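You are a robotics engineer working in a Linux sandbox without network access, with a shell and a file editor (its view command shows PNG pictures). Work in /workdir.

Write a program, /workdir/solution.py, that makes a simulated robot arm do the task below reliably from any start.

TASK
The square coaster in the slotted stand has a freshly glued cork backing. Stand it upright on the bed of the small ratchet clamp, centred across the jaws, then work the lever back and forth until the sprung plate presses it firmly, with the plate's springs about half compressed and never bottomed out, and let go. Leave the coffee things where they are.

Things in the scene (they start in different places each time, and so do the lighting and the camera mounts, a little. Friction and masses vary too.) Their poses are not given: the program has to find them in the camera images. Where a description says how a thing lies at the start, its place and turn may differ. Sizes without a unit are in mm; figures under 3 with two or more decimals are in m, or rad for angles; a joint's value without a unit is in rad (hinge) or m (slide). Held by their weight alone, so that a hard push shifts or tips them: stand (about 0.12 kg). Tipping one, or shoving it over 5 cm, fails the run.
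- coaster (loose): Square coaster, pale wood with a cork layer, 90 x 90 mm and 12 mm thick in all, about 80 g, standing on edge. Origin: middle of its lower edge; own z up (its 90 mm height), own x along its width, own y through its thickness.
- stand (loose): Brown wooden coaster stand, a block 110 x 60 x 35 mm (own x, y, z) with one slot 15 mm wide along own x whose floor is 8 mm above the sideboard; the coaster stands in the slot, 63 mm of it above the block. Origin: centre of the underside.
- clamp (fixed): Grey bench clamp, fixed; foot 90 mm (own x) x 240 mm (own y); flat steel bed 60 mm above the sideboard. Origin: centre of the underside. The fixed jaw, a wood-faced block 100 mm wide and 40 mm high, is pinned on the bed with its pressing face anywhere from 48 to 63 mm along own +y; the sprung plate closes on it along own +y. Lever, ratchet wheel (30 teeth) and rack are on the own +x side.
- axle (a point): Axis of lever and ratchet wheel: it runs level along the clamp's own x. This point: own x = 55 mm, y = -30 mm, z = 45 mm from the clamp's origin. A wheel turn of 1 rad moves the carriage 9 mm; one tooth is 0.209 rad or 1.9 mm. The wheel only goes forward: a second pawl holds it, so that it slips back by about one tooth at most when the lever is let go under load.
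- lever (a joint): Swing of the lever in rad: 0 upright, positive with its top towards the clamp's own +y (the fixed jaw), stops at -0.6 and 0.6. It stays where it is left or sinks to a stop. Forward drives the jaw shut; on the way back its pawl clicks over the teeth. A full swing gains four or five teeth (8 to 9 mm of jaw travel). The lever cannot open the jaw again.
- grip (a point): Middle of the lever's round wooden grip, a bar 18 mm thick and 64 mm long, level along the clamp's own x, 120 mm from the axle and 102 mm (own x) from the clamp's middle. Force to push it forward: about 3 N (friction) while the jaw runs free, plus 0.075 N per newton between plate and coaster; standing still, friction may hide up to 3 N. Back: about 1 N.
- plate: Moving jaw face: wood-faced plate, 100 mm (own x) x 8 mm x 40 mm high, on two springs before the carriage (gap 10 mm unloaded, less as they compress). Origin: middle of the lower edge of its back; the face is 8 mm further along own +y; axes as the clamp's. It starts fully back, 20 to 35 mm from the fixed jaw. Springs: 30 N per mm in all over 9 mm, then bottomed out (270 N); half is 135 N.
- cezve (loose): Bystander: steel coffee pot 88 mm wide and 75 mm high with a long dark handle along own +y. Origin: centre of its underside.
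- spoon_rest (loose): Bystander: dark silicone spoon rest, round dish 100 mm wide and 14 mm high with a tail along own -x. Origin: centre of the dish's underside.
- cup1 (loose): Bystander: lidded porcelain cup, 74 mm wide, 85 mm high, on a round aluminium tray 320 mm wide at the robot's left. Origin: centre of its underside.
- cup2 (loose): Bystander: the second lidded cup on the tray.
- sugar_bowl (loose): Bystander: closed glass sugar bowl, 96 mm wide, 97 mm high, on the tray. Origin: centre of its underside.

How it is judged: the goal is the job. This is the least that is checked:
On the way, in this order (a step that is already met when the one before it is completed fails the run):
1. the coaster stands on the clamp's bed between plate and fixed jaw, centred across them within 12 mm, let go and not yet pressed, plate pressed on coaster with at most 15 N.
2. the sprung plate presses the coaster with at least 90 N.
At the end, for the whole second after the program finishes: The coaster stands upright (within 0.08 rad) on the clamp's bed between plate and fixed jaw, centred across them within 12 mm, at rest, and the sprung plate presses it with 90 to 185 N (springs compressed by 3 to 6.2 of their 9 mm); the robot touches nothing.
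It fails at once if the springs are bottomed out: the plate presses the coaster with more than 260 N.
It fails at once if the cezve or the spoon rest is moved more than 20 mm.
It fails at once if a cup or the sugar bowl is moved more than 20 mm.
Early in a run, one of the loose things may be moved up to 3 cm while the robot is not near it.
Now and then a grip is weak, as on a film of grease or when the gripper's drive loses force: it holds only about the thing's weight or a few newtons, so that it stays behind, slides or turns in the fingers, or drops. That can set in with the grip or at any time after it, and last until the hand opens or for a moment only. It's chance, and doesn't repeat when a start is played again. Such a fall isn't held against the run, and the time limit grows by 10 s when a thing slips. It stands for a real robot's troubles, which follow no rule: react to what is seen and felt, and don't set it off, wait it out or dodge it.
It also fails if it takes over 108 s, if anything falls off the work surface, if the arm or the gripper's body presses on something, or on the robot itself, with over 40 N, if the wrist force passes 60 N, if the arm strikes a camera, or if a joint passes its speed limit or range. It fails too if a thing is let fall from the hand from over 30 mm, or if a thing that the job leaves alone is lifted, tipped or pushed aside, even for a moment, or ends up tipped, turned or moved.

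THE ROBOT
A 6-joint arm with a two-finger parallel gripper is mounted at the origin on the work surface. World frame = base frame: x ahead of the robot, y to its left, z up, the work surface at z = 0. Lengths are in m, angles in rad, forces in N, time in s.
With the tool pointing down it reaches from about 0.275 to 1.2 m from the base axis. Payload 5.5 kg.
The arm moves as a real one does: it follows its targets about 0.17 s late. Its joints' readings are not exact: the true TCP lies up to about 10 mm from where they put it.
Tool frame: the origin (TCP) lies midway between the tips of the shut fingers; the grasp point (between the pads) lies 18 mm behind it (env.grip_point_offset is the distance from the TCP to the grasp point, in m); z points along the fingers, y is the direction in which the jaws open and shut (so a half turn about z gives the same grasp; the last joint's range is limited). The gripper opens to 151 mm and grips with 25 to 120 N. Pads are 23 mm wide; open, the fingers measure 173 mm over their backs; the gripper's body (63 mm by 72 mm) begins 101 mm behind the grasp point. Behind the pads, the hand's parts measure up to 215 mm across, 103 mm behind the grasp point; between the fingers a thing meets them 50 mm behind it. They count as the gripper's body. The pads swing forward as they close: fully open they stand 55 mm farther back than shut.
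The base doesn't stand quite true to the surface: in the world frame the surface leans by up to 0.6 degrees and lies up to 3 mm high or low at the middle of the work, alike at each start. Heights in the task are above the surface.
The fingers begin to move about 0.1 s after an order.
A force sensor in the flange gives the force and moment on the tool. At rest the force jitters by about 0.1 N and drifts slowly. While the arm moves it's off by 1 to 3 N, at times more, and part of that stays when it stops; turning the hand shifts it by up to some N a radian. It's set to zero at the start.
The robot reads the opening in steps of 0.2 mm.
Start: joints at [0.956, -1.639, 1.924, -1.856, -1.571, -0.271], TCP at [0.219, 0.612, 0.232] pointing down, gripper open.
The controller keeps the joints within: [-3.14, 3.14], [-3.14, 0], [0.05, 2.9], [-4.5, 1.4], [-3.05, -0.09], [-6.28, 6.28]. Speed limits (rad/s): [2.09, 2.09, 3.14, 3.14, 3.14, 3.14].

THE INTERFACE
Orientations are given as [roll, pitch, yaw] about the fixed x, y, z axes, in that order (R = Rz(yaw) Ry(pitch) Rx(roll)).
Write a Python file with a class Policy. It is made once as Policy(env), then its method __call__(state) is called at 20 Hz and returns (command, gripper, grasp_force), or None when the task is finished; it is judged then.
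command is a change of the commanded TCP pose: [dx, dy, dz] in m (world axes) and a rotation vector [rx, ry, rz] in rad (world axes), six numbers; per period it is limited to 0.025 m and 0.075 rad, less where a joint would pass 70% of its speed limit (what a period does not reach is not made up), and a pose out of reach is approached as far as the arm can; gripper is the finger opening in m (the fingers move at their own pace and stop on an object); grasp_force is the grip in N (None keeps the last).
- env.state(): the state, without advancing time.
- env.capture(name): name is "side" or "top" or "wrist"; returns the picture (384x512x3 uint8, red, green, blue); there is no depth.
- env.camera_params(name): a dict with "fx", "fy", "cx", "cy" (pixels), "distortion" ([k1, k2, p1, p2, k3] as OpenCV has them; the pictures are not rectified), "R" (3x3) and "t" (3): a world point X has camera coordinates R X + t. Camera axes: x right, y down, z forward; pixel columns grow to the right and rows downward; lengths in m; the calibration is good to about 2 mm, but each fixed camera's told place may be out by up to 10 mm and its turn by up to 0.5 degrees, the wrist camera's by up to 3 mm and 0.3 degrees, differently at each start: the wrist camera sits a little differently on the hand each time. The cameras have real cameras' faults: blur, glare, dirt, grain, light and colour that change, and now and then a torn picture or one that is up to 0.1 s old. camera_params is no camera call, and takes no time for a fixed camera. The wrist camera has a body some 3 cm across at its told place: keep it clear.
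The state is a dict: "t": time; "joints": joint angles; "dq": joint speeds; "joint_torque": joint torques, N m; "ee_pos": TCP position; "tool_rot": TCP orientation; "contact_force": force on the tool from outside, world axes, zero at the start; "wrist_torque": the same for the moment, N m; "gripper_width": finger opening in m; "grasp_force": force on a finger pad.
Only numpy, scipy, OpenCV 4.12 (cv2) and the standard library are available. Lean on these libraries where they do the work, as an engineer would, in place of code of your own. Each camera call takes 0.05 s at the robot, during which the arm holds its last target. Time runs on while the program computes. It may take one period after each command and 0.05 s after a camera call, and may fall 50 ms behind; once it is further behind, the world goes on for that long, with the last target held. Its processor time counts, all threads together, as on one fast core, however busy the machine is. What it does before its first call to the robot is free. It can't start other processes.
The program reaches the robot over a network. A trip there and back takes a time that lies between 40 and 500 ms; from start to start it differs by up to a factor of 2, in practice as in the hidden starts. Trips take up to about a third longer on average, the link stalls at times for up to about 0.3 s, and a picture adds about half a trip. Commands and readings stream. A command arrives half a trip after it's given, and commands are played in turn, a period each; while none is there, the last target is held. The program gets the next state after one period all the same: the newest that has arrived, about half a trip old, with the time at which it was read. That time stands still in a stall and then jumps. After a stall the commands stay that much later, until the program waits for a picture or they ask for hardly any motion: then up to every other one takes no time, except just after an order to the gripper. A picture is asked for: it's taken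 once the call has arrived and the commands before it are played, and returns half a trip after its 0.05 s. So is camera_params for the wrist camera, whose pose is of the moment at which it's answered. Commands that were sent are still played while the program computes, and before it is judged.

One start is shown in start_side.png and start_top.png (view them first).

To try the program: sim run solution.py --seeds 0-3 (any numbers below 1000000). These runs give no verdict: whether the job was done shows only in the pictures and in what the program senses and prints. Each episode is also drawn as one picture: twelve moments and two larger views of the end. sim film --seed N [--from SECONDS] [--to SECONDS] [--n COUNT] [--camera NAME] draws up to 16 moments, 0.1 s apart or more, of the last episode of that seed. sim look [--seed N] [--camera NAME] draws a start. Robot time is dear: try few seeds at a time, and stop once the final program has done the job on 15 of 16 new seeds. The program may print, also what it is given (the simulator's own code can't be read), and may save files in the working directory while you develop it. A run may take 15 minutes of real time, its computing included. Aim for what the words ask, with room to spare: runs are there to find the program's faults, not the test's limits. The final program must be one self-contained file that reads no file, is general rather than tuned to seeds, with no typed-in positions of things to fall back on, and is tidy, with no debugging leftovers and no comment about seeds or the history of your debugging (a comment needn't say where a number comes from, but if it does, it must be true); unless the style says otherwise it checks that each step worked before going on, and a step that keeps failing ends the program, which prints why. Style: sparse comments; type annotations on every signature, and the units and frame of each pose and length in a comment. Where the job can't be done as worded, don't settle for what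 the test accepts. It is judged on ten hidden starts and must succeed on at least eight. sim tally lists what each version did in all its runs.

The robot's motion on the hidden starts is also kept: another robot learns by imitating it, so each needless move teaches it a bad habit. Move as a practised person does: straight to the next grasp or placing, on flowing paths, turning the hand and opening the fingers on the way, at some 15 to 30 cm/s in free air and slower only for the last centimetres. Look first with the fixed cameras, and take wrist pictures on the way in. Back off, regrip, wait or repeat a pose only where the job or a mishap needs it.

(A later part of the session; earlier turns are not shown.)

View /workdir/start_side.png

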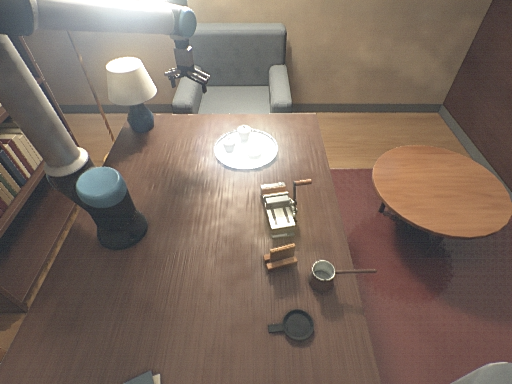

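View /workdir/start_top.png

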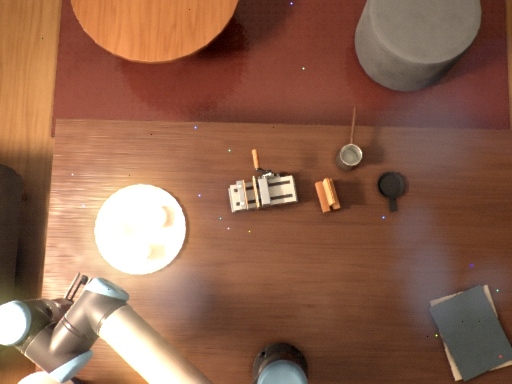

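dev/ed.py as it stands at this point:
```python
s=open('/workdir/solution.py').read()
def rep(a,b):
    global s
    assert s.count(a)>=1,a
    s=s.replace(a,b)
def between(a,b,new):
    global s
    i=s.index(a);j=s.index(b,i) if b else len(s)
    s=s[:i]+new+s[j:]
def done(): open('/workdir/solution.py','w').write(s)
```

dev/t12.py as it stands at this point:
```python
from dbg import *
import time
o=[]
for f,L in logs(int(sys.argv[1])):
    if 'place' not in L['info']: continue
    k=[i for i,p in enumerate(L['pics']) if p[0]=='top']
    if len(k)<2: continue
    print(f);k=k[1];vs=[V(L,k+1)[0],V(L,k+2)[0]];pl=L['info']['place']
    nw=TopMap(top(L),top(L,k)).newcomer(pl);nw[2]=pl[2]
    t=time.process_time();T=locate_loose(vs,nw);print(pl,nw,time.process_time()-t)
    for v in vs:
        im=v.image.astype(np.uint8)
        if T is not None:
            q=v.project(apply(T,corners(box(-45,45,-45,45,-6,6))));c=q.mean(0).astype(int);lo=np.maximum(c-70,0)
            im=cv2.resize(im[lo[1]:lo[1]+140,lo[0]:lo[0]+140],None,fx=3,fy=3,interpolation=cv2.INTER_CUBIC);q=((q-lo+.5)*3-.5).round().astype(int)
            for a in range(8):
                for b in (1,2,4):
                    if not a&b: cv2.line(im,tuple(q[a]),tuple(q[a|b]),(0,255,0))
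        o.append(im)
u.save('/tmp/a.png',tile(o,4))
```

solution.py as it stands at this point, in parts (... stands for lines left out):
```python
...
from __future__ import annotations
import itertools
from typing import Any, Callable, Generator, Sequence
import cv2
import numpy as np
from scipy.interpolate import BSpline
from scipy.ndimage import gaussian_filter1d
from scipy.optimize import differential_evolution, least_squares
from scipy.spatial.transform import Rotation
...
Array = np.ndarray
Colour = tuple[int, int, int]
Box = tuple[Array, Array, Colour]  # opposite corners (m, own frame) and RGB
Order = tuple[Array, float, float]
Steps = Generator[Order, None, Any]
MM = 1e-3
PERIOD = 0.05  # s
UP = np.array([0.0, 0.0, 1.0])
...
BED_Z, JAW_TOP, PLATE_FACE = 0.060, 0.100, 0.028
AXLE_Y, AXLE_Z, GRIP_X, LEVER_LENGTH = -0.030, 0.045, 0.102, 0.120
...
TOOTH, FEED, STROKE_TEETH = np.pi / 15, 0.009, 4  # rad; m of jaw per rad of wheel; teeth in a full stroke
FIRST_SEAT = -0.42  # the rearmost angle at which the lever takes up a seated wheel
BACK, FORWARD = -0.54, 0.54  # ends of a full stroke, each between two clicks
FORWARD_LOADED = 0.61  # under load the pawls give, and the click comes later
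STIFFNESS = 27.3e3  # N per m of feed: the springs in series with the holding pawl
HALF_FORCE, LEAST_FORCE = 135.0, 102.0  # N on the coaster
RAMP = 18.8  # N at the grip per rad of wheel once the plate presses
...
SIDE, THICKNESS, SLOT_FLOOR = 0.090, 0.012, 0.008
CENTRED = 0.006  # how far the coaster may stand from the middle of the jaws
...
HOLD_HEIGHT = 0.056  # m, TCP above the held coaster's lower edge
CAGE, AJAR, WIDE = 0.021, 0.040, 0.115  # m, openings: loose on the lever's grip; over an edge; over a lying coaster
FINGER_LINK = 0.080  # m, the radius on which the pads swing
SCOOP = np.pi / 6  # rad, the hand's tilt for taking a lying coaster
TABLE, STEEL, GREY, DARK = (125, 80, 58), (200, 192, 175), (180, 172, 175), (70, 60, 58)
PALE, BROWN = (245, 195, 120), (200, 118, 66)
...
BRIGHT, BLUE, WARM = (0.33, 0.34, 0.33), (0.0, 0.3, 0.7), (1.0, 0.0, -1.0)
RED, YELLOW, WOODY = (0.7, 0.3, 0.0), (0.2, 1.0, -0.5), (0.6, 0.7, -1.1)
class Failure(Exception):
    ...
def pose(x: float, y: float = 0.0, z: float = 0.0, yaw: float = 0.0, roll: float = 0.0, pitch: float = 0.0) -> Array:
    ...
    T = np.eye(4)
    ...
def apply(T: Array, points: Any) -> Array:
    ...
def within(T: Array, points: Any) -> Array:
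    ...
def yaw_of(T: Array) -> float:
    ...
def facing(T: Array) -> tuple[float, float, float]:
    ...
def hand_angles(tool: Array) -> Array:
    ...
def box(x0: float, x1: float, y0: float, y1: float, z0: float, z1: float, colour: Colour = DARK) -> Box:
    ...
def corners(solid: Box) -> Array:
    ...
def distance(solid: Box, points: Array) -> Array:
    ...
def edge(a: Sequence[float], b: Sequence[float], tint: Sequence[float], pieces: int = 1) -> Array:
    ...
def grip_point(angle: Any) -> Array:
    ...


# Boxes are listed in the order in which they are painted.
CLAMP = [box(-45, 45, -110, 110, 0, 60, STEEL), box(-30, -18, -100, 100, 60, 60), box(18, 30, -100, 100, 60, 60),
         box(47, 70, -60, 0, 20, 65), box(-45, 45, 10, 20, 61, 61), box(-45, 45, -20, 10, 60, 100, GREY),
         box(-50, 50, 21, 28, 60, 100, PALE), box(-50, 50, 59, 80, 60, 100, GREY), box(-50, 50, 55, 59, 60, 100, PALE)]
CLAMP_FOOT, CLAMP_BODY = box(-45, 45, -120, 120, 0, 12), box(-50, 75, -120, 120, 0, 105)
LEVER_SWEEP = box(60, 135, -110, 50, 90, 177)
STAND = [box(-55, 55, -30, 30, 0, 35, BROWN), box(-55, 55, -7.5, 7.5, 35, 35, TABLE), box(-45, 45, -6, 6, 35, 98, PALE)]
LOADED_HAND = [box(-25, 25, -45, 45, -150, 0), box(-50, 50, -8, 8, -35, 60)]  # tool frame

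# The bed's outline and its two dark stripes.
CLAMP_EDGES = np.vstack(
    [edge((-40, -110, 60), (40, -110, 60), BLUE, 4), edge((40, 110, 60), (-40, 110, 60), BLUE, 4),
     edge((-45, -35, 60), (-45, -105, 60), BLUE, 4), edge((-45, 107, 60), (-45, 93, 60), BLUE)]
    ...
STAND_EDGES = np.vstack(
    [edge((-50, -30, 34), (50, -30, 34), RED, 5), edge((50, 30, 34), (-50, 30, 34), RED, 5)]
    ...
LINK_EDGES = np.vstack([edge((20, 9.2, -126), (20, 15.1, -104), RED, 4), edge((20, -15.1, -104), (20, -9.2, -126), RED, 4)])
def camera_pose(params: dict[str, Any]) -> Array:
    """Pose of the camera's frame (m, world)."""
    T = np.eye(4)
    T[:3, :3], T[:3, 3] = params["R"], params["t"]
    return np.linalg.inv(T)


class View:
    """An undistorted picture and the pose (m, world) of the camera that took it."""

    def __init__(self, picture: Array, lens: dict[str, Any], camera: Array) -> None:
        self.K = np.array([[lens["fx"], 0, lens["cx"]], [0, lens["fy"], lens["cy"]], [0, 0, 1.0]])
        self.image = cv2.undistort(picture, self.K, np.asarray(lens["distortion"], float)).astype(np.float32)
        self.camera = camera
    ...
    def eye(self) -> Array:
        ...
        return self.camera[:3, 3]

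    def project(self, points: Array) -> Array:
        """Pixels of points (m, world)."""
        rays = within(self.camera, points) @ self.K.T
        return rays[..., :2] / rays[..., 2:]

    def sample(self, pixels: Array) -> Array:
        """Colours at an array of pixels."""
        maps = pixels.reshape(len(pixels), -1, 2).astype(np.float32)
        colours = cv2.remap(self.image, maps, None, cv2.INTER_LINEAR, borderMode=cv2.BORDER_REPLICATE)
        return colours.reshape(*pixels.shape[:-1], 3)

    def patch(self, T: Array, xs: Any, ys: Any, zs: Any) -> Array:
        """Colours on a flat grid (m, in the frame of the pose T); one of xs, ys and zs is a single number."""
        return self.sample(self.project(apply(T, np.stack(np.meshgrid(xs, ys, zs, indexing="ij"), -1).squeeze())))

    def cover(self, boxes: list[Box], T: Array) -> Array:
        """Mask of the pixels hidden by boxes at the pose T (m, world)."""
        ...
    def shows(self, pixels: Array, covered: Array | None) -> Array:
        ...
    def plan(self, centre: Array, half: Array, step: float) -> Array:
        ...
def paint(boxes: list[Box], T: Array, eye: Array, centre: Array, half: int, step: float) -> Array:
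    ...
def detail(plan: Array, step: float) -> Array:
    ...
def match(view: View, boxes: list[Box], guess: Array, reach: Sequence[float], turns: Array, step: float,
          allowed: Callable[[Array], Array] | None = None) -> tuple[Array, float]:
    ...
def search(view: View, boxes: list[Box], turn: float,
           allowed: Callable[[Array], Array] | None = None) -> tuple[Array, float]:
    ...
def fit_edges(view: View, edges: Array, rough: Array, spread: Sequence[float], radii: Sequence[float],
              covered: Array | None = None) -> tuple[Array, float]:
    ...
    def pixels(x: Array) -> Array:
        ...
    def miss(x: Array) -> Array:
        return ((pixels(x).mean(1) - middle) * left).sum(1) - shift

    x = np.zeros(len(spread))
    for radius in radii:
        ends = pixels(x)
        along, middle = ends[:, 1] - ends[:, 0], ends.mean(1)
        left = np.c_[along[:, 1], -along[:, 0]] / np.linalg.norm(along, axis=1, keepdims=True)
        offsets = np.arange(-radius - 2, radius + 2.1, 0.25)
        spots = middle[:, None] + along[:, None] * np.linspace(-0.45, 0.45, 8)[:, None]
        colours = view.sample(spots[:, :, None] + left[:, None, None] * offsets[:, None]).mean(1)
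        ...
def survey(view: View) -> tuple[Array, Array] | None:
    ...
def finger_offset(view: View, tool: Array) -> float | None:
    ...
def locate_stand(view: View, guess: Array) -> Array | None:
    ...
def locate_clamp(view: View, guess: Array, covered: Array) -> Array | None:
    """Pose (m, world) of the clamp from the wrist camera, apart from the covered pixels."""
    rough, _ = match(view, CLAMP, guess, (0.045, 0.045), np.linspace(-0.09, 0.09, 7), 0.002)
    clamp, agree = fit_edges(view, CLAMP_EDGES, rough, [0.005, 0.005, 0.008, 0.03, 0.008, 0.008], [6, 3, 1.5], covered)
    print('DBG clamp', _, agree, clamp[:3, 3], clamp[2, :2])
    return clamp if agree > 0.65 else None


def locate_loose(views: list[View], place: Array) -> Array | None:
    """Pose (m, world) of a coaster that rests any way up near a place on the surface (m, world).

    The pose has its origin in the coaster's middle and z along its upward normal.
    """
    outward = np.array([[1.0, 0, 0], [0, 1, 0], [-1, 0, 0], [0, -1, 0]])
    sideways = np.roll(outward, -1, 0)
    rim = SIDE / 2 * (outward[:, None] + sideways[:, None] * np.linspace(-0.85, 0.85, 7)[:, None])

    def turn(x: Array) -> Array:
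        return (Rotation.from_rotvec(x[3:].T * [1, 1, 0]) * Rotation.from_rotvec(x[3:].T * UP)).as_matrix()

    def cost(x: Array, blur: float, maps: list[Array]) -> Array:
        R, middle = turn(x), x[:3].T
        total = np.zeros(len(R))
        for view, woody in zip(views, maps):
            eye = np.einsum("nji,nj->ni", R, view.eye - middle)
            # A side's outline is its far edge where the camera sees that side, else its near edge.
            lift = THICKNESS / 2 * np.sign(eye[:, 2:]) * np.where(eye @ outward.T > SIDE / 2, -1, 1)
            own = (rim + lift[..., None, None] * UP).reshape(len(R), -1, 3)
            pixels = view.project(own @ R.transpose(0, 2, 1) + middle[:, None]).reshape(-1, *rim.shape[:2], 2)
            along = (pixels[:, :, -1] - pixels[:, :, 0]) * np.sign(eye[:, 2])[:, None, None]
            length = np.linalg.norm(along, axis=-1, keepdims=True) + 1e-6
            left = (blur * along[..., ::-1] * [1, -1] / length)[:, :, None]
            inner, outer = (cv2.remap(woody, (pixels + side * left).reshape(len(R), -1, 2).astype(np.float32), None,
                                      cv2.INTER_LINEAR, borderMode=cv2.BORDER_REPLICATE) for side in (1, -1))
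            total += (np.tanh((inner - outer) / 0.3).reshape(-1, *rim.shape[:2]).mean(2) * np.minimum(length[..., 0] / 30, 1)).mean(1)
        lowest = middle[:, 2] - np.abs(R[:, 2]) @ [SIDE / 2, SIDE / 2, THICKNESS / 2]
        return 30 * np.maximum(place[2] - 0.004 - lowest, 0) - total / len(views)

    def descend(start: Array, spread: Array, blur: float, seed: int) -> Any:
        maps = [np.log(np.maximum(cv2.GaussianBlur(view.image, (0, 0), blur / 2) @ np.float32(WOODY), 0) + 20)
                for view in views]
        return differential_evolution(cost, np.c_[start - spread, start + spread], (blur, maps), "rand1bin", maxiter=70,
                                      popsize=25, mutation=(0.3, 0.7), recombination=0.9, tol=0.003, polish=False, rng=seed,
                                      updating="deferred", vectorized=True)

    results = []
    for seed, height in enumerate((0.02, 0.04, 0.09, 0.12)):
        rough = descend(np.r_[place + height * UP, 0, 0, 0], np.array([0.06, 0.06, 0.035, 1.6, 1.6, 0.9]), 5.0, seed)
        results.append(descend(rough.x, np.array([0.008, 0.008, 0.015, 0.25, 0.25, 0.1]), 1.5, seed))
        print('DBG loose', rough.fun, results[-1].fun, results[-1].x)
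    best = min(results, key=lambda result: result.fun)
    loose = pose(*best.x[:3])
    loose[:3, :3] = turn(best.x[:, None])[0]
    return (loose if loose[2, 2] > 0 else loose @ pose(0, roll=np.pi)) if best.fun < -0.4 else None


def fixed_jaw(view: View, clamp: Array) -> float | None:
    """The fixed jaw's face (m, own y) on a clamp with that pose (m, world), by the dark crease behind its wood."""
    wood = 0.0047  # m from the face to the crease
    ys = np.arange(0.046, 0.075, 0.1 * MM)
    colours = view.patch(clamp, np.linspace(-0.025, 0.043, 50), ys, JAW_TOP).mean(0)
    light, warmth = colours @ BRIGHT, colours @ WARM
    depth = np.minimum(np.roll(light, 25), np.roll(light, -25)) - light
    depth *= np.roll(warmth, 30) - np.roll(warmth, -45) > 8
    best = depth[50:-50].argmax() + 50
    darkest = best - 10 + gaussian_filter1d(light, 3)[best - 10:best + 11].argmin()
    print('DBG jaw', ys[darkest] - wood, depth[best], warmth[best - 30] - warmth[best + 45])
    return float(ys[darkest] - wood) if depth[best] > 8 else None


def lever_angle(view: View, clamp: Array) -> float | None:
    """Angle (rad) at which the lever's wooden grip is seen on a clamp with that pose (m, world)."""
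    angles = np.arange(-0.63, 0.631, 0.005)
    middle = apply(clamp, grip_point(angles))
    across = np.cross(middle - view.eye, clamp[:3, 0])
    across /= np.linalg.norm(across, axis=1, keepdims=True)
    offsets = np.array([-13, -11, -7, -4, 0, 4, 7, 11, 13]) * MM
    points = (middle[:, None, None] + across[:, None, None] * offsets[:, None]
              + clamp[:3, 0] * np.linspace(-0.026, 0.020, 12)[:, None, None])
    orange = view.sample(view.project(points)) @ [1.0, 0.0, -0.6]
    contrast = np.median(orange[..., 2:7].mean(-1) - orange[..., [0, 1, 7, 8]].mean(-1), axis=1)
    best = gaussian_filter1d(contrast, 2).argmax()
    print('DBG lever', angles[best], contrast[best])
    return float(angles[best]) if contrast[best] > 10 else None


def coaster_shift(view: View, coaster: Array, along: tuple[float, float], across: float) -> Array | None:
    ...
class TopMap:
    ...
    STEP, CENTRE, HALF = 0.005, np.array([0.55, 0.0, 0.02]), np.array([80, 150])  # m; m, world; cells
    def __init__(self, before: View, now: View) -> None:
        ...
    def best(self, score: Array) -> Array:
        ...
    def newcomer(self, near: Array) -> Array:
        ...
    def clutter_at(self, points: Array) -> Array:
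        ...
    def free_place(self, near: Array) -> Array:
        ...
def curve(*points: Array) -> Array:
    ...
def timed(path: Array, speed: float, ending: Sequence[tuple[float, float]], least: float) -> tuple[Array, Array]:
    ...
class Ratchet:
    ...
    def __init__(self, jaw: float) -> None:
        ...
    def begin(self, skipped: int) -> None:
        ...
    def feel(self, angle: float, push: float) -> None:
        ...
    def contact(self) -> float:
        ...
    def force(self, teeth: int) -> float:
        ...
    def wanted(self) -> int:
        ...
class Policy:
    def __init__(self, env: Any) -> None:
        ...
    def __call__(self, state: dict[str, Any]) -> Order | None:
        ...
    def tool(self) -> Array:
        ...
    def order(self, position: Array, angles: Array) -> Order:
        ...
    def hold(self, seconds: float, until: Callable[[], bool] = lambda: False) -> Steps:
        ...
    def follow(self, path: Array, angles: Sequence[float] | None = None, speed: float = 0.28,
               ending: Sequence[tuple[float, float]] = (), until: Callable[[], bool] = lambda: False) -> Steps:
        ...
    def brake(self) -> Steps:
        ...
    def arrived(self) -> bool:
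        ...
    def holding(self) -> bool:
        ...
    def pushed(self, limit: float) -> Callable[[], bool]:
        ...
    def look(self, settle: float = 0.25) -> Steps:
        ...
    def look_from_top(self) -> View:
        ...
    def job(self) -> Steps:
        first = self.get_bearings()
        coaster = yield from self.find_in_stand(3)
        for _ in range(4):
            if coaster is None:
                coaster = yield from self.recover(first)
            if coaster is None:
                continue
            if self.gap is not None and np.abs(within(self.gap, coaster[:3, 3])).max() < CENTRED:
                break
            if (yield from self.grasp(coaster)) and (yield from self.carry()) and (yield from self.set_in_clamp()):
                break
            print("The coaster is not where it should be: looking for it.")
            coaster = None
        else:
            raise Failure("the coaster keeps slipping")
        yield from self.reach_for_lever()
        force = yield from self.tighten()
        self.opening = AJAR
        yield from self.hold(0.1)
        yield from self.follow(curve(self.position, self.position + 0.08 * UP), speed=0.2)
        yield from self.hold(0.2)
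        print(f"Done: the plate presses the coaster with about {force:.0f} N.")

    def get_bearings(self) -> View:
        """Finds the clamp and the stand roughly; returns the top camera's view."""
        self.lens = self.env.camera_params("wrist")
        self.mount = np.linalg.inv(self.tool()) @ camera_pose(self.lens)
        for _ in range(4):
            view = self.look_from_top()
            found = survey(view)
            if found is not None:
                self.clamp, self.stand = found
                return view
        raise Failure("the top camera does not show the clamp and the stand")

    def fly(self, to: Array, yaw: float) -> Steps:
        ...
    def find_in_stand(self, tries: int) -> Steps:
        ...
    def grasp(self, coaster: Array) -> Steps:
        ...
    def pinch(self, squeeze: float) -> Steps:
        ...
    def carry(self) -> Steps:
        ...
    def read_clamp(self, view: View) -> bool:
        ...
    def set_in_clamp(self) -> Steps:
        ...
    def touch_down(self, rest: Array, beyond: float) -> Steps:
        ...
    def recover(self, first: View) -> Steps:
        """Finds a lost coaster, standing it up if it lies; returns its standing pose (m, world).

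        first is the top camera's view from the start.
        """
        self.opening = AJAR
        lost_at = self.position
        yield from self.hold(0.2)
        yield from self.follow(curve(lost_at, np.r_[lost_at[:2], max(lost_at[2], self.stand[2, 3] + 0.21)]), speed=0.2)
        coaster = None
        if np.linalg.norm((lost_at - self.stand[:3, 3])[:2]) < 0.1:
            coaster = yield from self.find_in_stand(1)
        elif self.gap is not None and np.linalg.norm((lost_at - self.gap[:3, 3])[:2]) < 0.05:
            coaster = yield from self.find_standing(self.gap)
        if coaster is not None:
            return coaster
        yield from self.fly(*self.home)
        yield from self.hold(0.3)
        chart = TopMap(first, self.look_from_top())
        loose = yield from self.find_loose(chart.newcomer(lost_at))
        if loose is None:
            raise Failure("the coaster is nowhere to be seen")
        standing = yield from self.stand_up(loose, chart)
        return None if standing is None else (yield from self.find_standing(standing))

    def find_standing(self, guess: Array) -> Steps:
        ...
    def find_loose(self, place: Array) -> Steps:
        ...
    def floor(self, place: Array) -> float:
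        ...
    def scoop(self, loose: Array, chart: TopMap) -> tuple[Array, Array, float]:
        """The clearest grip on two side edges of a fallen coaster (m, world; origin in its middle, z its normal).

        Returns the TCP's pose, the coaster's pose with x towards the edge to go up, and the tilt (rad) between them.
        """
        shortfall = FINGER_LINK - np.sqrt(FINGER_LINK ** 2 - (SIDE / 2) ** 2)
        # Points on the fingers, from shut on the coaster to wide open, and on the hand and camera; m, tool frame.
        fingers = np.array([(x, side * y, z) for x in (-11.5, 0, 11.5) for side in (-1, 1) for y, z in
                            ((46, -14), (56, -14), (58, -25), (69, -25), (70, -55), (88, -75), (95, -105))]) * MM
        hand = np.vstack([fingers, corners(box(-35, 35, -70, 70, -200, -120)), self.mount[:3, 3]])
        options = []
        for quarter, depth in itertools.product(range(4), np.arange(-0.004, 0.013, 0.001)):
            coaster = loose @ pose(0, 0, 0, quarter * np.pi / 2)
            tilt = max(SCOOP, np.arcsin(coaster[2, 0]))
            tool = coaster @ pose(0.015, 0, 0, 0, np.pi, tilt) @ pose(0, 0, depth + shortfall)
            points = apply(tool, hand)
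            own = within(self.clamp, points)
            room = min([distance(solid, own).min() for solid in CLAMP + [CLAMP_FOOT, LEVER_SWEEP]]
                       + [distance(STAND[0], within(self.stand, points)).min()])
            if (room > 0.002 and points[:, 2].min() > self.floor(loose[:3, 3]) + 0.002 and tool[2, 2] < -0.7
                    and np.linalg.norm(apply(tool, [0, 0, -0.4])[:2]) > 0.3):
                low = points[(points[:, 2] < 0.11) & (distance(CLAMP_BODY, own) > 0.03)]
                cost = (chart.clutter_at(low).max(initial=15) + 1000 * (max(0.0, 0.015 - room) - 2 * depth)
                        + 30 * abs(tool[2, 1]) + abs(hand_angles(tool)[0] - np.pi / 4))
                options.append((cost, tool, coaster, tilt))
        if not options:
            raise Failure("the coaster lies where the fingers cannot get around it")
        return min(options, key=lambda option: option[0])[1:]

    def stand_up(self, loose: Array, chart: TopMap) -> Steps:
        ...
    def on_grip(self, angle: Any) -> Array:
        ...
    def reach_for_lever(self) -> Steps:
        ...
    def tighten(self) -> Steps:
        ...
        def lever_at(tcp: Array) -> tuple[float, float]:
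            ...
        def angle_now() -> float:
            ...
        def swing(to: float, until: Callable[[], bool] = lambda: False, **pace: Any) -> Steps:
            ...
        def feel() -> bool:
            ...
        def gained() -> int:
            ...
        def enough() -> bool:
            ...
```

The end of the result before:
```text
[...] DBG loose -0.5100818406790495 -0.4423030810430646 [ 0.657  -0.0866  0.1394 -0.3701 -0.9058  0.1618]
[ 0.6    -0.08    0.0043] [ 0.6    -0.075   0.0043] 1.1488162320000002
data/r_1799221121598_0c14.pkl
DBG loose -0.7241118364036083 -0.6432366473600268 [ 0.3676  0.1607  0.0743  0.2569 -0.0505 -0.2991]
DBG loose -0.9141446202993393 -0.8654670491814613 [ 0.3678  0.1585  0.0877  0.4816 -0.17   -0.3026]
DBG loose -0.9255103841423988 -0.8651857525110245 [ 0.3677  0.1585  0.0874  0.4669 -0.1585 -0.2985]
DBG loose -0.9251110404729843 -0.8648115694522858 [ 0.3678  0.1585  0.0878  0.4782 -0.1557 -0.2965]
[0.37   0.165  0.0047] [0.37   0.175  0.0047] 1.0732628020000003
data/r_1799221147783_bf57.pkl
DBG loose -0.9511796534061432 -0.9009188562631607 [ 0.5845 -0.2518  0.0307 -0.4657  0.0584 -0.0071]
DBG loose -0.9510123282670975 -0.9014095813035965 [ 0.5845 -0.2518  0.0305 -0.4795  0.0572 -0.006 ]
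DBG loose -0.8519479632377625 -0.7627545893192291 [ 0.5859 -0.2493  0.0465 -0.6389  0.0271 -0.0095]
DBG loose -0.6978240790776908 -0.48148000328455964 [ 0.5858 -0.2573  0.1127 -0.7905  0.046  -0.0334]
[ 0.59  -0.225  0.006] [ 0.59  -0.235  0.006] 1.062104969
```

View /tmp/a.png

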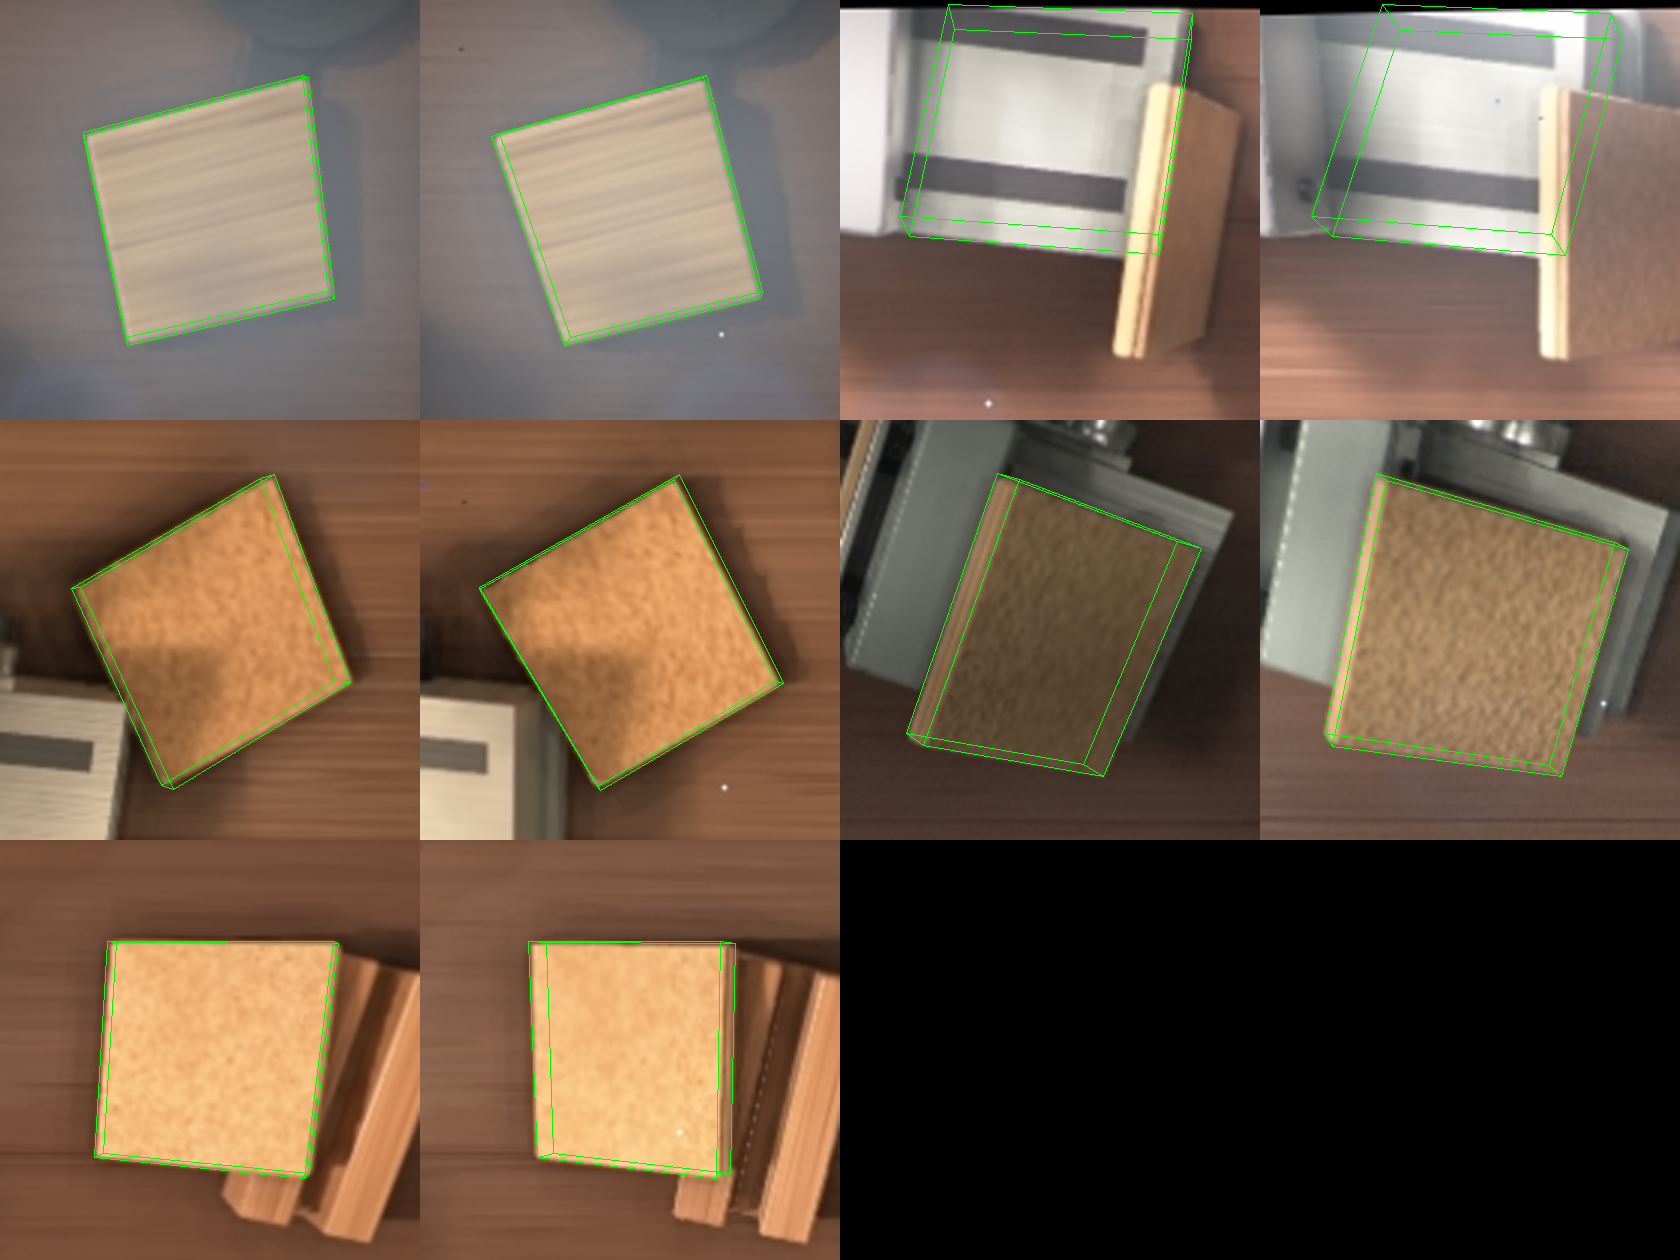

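```bash
cd /workdir; python3 - <<'E'
import sys;sys.path.insert(0,'dev')
from ed import *
between("def locate_loose(","def fixed_jaw(",'''def loose_turns(x: Array) -> Array:
    """Rotation matrices for columns (place, lean about world x, lean about world y, spin) in m and rad."""
    return (Rotation.from_rotvec(x[3:].T * [1, 1, 0]) * Rotation.from_rotvec(x[3:].T * UP)).as_matrix()


def outline_misfit(x: Array, views: list[View], maps: list[Array], blur: float, floor: float) -> Array:
    """How badly each column of x, as for loose_turns, explains the views: -1 for a clear, wood-filled outline.

    blur is in pixels; floor is the surface's height (m, world).
    """
    outward = np.array([[1.0, 0, 0], [0, 1, 0], [-1, 0, 0], [0, -1, 0]])
    rim = SIDE / 2 * (outward[:, None] + np.roll(outward, -1, 0)[:, None] * np.linspace(-0.85, 0.85, 7)[:, None])
    R, middle = loose_turns(x), x[:3].T
    fit = np.zeros(len(R))
    for view, (woody, grey) in zip(views, maps):
        eye = np.einsum("nji,nj->ni", R, view.eye - middle)
        # A side's outline is its far edge where the camera sees that side, else its near edge.
        lift = THICKNESS / 2 * np.sign(eye[:, 2:]) * np.where(eye @ outward.T > SIDE / 2, -1, 1)
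        own = (rim + lift[..., None, None] * UP).reshape(len(R), -1, 3)
        pixels = view.project(own @ R.transpose(0, 2, 1) + middle[:, None]).reshape(len(R), 4, -1, 2)
        along = (pixels[:, :, -1:] - pixels[:, :, :1]) * np.sign(eye[:, 2, None, None, None])
        length = np.linalg.norm(along, axis=-1, keepdims=True) + 1e-6
        inward = blur * along[..., ::-1] * [1, -1] / length
        step = np.tanh((read(woody, pixels + inward) - read(woody, pixels - inward)) / 0.3)
        fit += (step * np.minimum(length[..., 0] / 30, 1)).mean((1, 2))
        fit -= read(grey, 0.6 * pixels + 0.4 * pixels.mean((1, 2), keepdims=True)).mean((1, 2))
    lowest = middle[:, 2] - np.abs(R[:, 2]) @ [SIDE / 2, SIDE / 2, THICKNESS / 2]
    return 30 * np.maximum(floor - 0.004 - lowest, 0) - fit / len(views)


def locate_loose(views: list[View], place: Array) -> Array | None:
    """Pose (m, world) of a coaster that rests any way up near a place on the surface (m, world).

    The pose has its origin in the coaster's middle and z along its upward normal.
    """
    def descend(start: Array, spread: Sequence[float], blur: float) -> Any:
        images = [cv2.GaussianBlur(view.image, (0, 0), blur / 2) for view in views]
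        maps = [(np.log(np.maximum(image @ np.float32(WOODY), 0) + 20),
                 np.clip(2 - 12 * (image @ np.float32(WARM)) / (image[..., 0] + 1), 0, 1)) for image in images]
        return differential_evolution(outline_misfit, np.c_[start - spread, start + spread], (views, maps, blur, place[2]),
                                      "rand1bin", maxiter=70, popsize=25, tol=0.003, mutation=(0.3, 0.7),
                                      recombination=0.9, rng=0, polish=False, updating="deferred", vectorized=True)

    results = []
    for height, lean in itertools.product((0.03, 0.10), ((0, 0), (1.2, 0), (-1.2, 0), (0, 1.2), (0, -1.2))):
        rough = descend(np.r_[place + height * UP, lean, 0], [0.05, 0.05, 0.04, 0.7, 0.7, 0.9], 5.0)
        if rough.fun < -0.4:
            results.append(descend(rough.x, [0.008, 0.008, 0.015, 0.25, 0.25, 0.1], 1.5))
            print('DBG loose', rough.fun, results[-1].fun, results[-1].x)
            if results[-1].fun < -0.85:
                break
    best = min(results, key=lambda result: result.fun, default=None)
    if best is None or best.fun > -0.45:
        return None
    loose = pose(*best.x[:3])
    loose[:3, :3] = loose_turns(best.x[:, None])[0]
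    return loose if loose[2, 2] > 0 else loose @ pose(0, roll=np.pi)


''')
between("    def sample(self","    def patch(","")
rep("class View:",'''def read(image: Array, pixels: Array) -> Array:
    """An image's values at an array of pixels."""
    at = pixels.reshape(len(pixels), -1, 2).astype(np.float32)
    values = cv2.remap(image, at, None, cv2.INTER_LINEAR, borderMode=cv2.BORDER_REPLICATE)
    return values.reshape(pixels.shape[:-1] + image.shape[2:])


class View:''')
rep("self.sample(","read(self.image, ");rep("view.sample(","read(view.image, ")
rep("for quarter, depth in itertools.product(range(4), np.arange(-0.004, 0.013, 0.001)):","for quarter, along, depth in itertools.product(range(4), (0.015, 0.028), np.arange(-0.004, 0.013, 0.001)):")
rep("coaster @ pose(0.015, 0, 0, 0, np.pi, tilt)","coaster @ pose(along, 0, 0, 0, np.pi, tilt)")
rep('''CLAMP + [CLAMP_FOOT, LEVER_SWEEP]]
                       + [distance(STAND[0], within(self.stand, points)).min()])''','''CLAMP + [CLAMP_FOOT]]
                       + [distance(LEVER[k], within(lever, own)).min() for k in (0, 1)]
                       + [distance(STAND[0], within(self.stand, points)).min()])''')
rep("        options = []\n        for quarter","        lever = pose(0, AXLE_Y, AXLE_Z, roll=-self.lever)\n        options = []\n        for quarter")
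rep("LEVER_SWEEP = box(60, 135, -110, 50, 90, 177)","LEVER = [box(60, 72, -14, 14, 0, 132), box(60, 136, -14, 14, 106, 134)]  # from the axle, when upright\nLEVER_SWEEP = box(60, 135, -110, 50, 90, 177)")
rep("                self.clamp, self.stand = found\n","                self.clamp, self.stand = found\n                self.lever = lever_angle(view, self.clamp) or 0.0\n")
rep('''        loose = yield from self.find_loose(chart.newcomer(lost_at))
        if loose is None:
            raise Failure("the coaster is nowhere to be seen")
''','''        loose = yield from self.find_loose(chart.newcomer(lost_at))
        if loose is None:
            return None
''')
rep('raise Failure("the coaster keeps slipping")','raise Failure("the coaster keeps slipping, or cannot be found")')
rep('''        lost_at = self.position
        yield from self.hold(0.2)
        yield from self.follow(curve(lost_at, np.r_[lost_at[:2], max(lost_at[2], self.stand[2, 3] + 0.21)]), speed=0.2)
''','''        lost_at, clear = self.position, self.stand[2, 3] + 0.21
        yield from self.hold(0.2)
        if lost_at[2] < clear:
            yield from self.follow(curve(lost_at, np.r_[lost_at[:2], clear]), speed=0.2)
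''')
done()
E
python3 dev/t12.py 0 | grep -v "^DBG loose -0.[45]"
```

View /tmp/a.png

```text
data/r_1799221094074_cd2d.pkl
DBG loose -0.9848236260669572 -0.9664036557078362 [ 0.6198 -0.1694  0.0148 -0.0005 -0.0924  0.2399]
[ 0.61   -0.16    0.0068] [ 0.615  -0.155   0.0068] 0.24089002299999995
data/r_1799221094136_8e99.pkl
DBG loose -0.6880877575219585 -0.6284823179177645 [ 0.5097 -0.0776  0.0475  1.1621 -0.1423 -0.1134]
DBG loose -0.6501523499402828 -0.5693672387514979 [ 0.5096 -0.0774  0.0494 -1.9397  0.3514 -0.2518]
[ 0.475  -0.095   0.0067] [ 0.495  -0.08    0.0067] 2.8361428440000003
data/r_1799221094164_9487.pkl
DBG loose -0.9645297793405396 -0.932649670967034 [ 0.6237 -0.092   0.0206  0.2386  0.065   0.4887]
[ 0.6    -0.08    0.0043] [ 0.6    -0.075   0.0043] 0.27521918600000017
data/r_1799221121598_0c14.pkl
DBG loose -0.8931972916637148 -0.8653093874454498 [ 0.3678  0.1584  0.0881  0.4833 -0.1672 -0.3028]
[0.37   0.165  0.0047] [0.37   0.175  0.0047] 0.2964470239999999
data/r_1799221147783_bf57.pkl
DBG loose -0.951870406312602 -0.9006810656615666 [ 0.5846 -0.252   0.0313 -0.4889  0.049  -0.0005]
[ 0.59  -0.225  0.006] [ 0.59  -0.235  0.006] 0.17800535900000014
```

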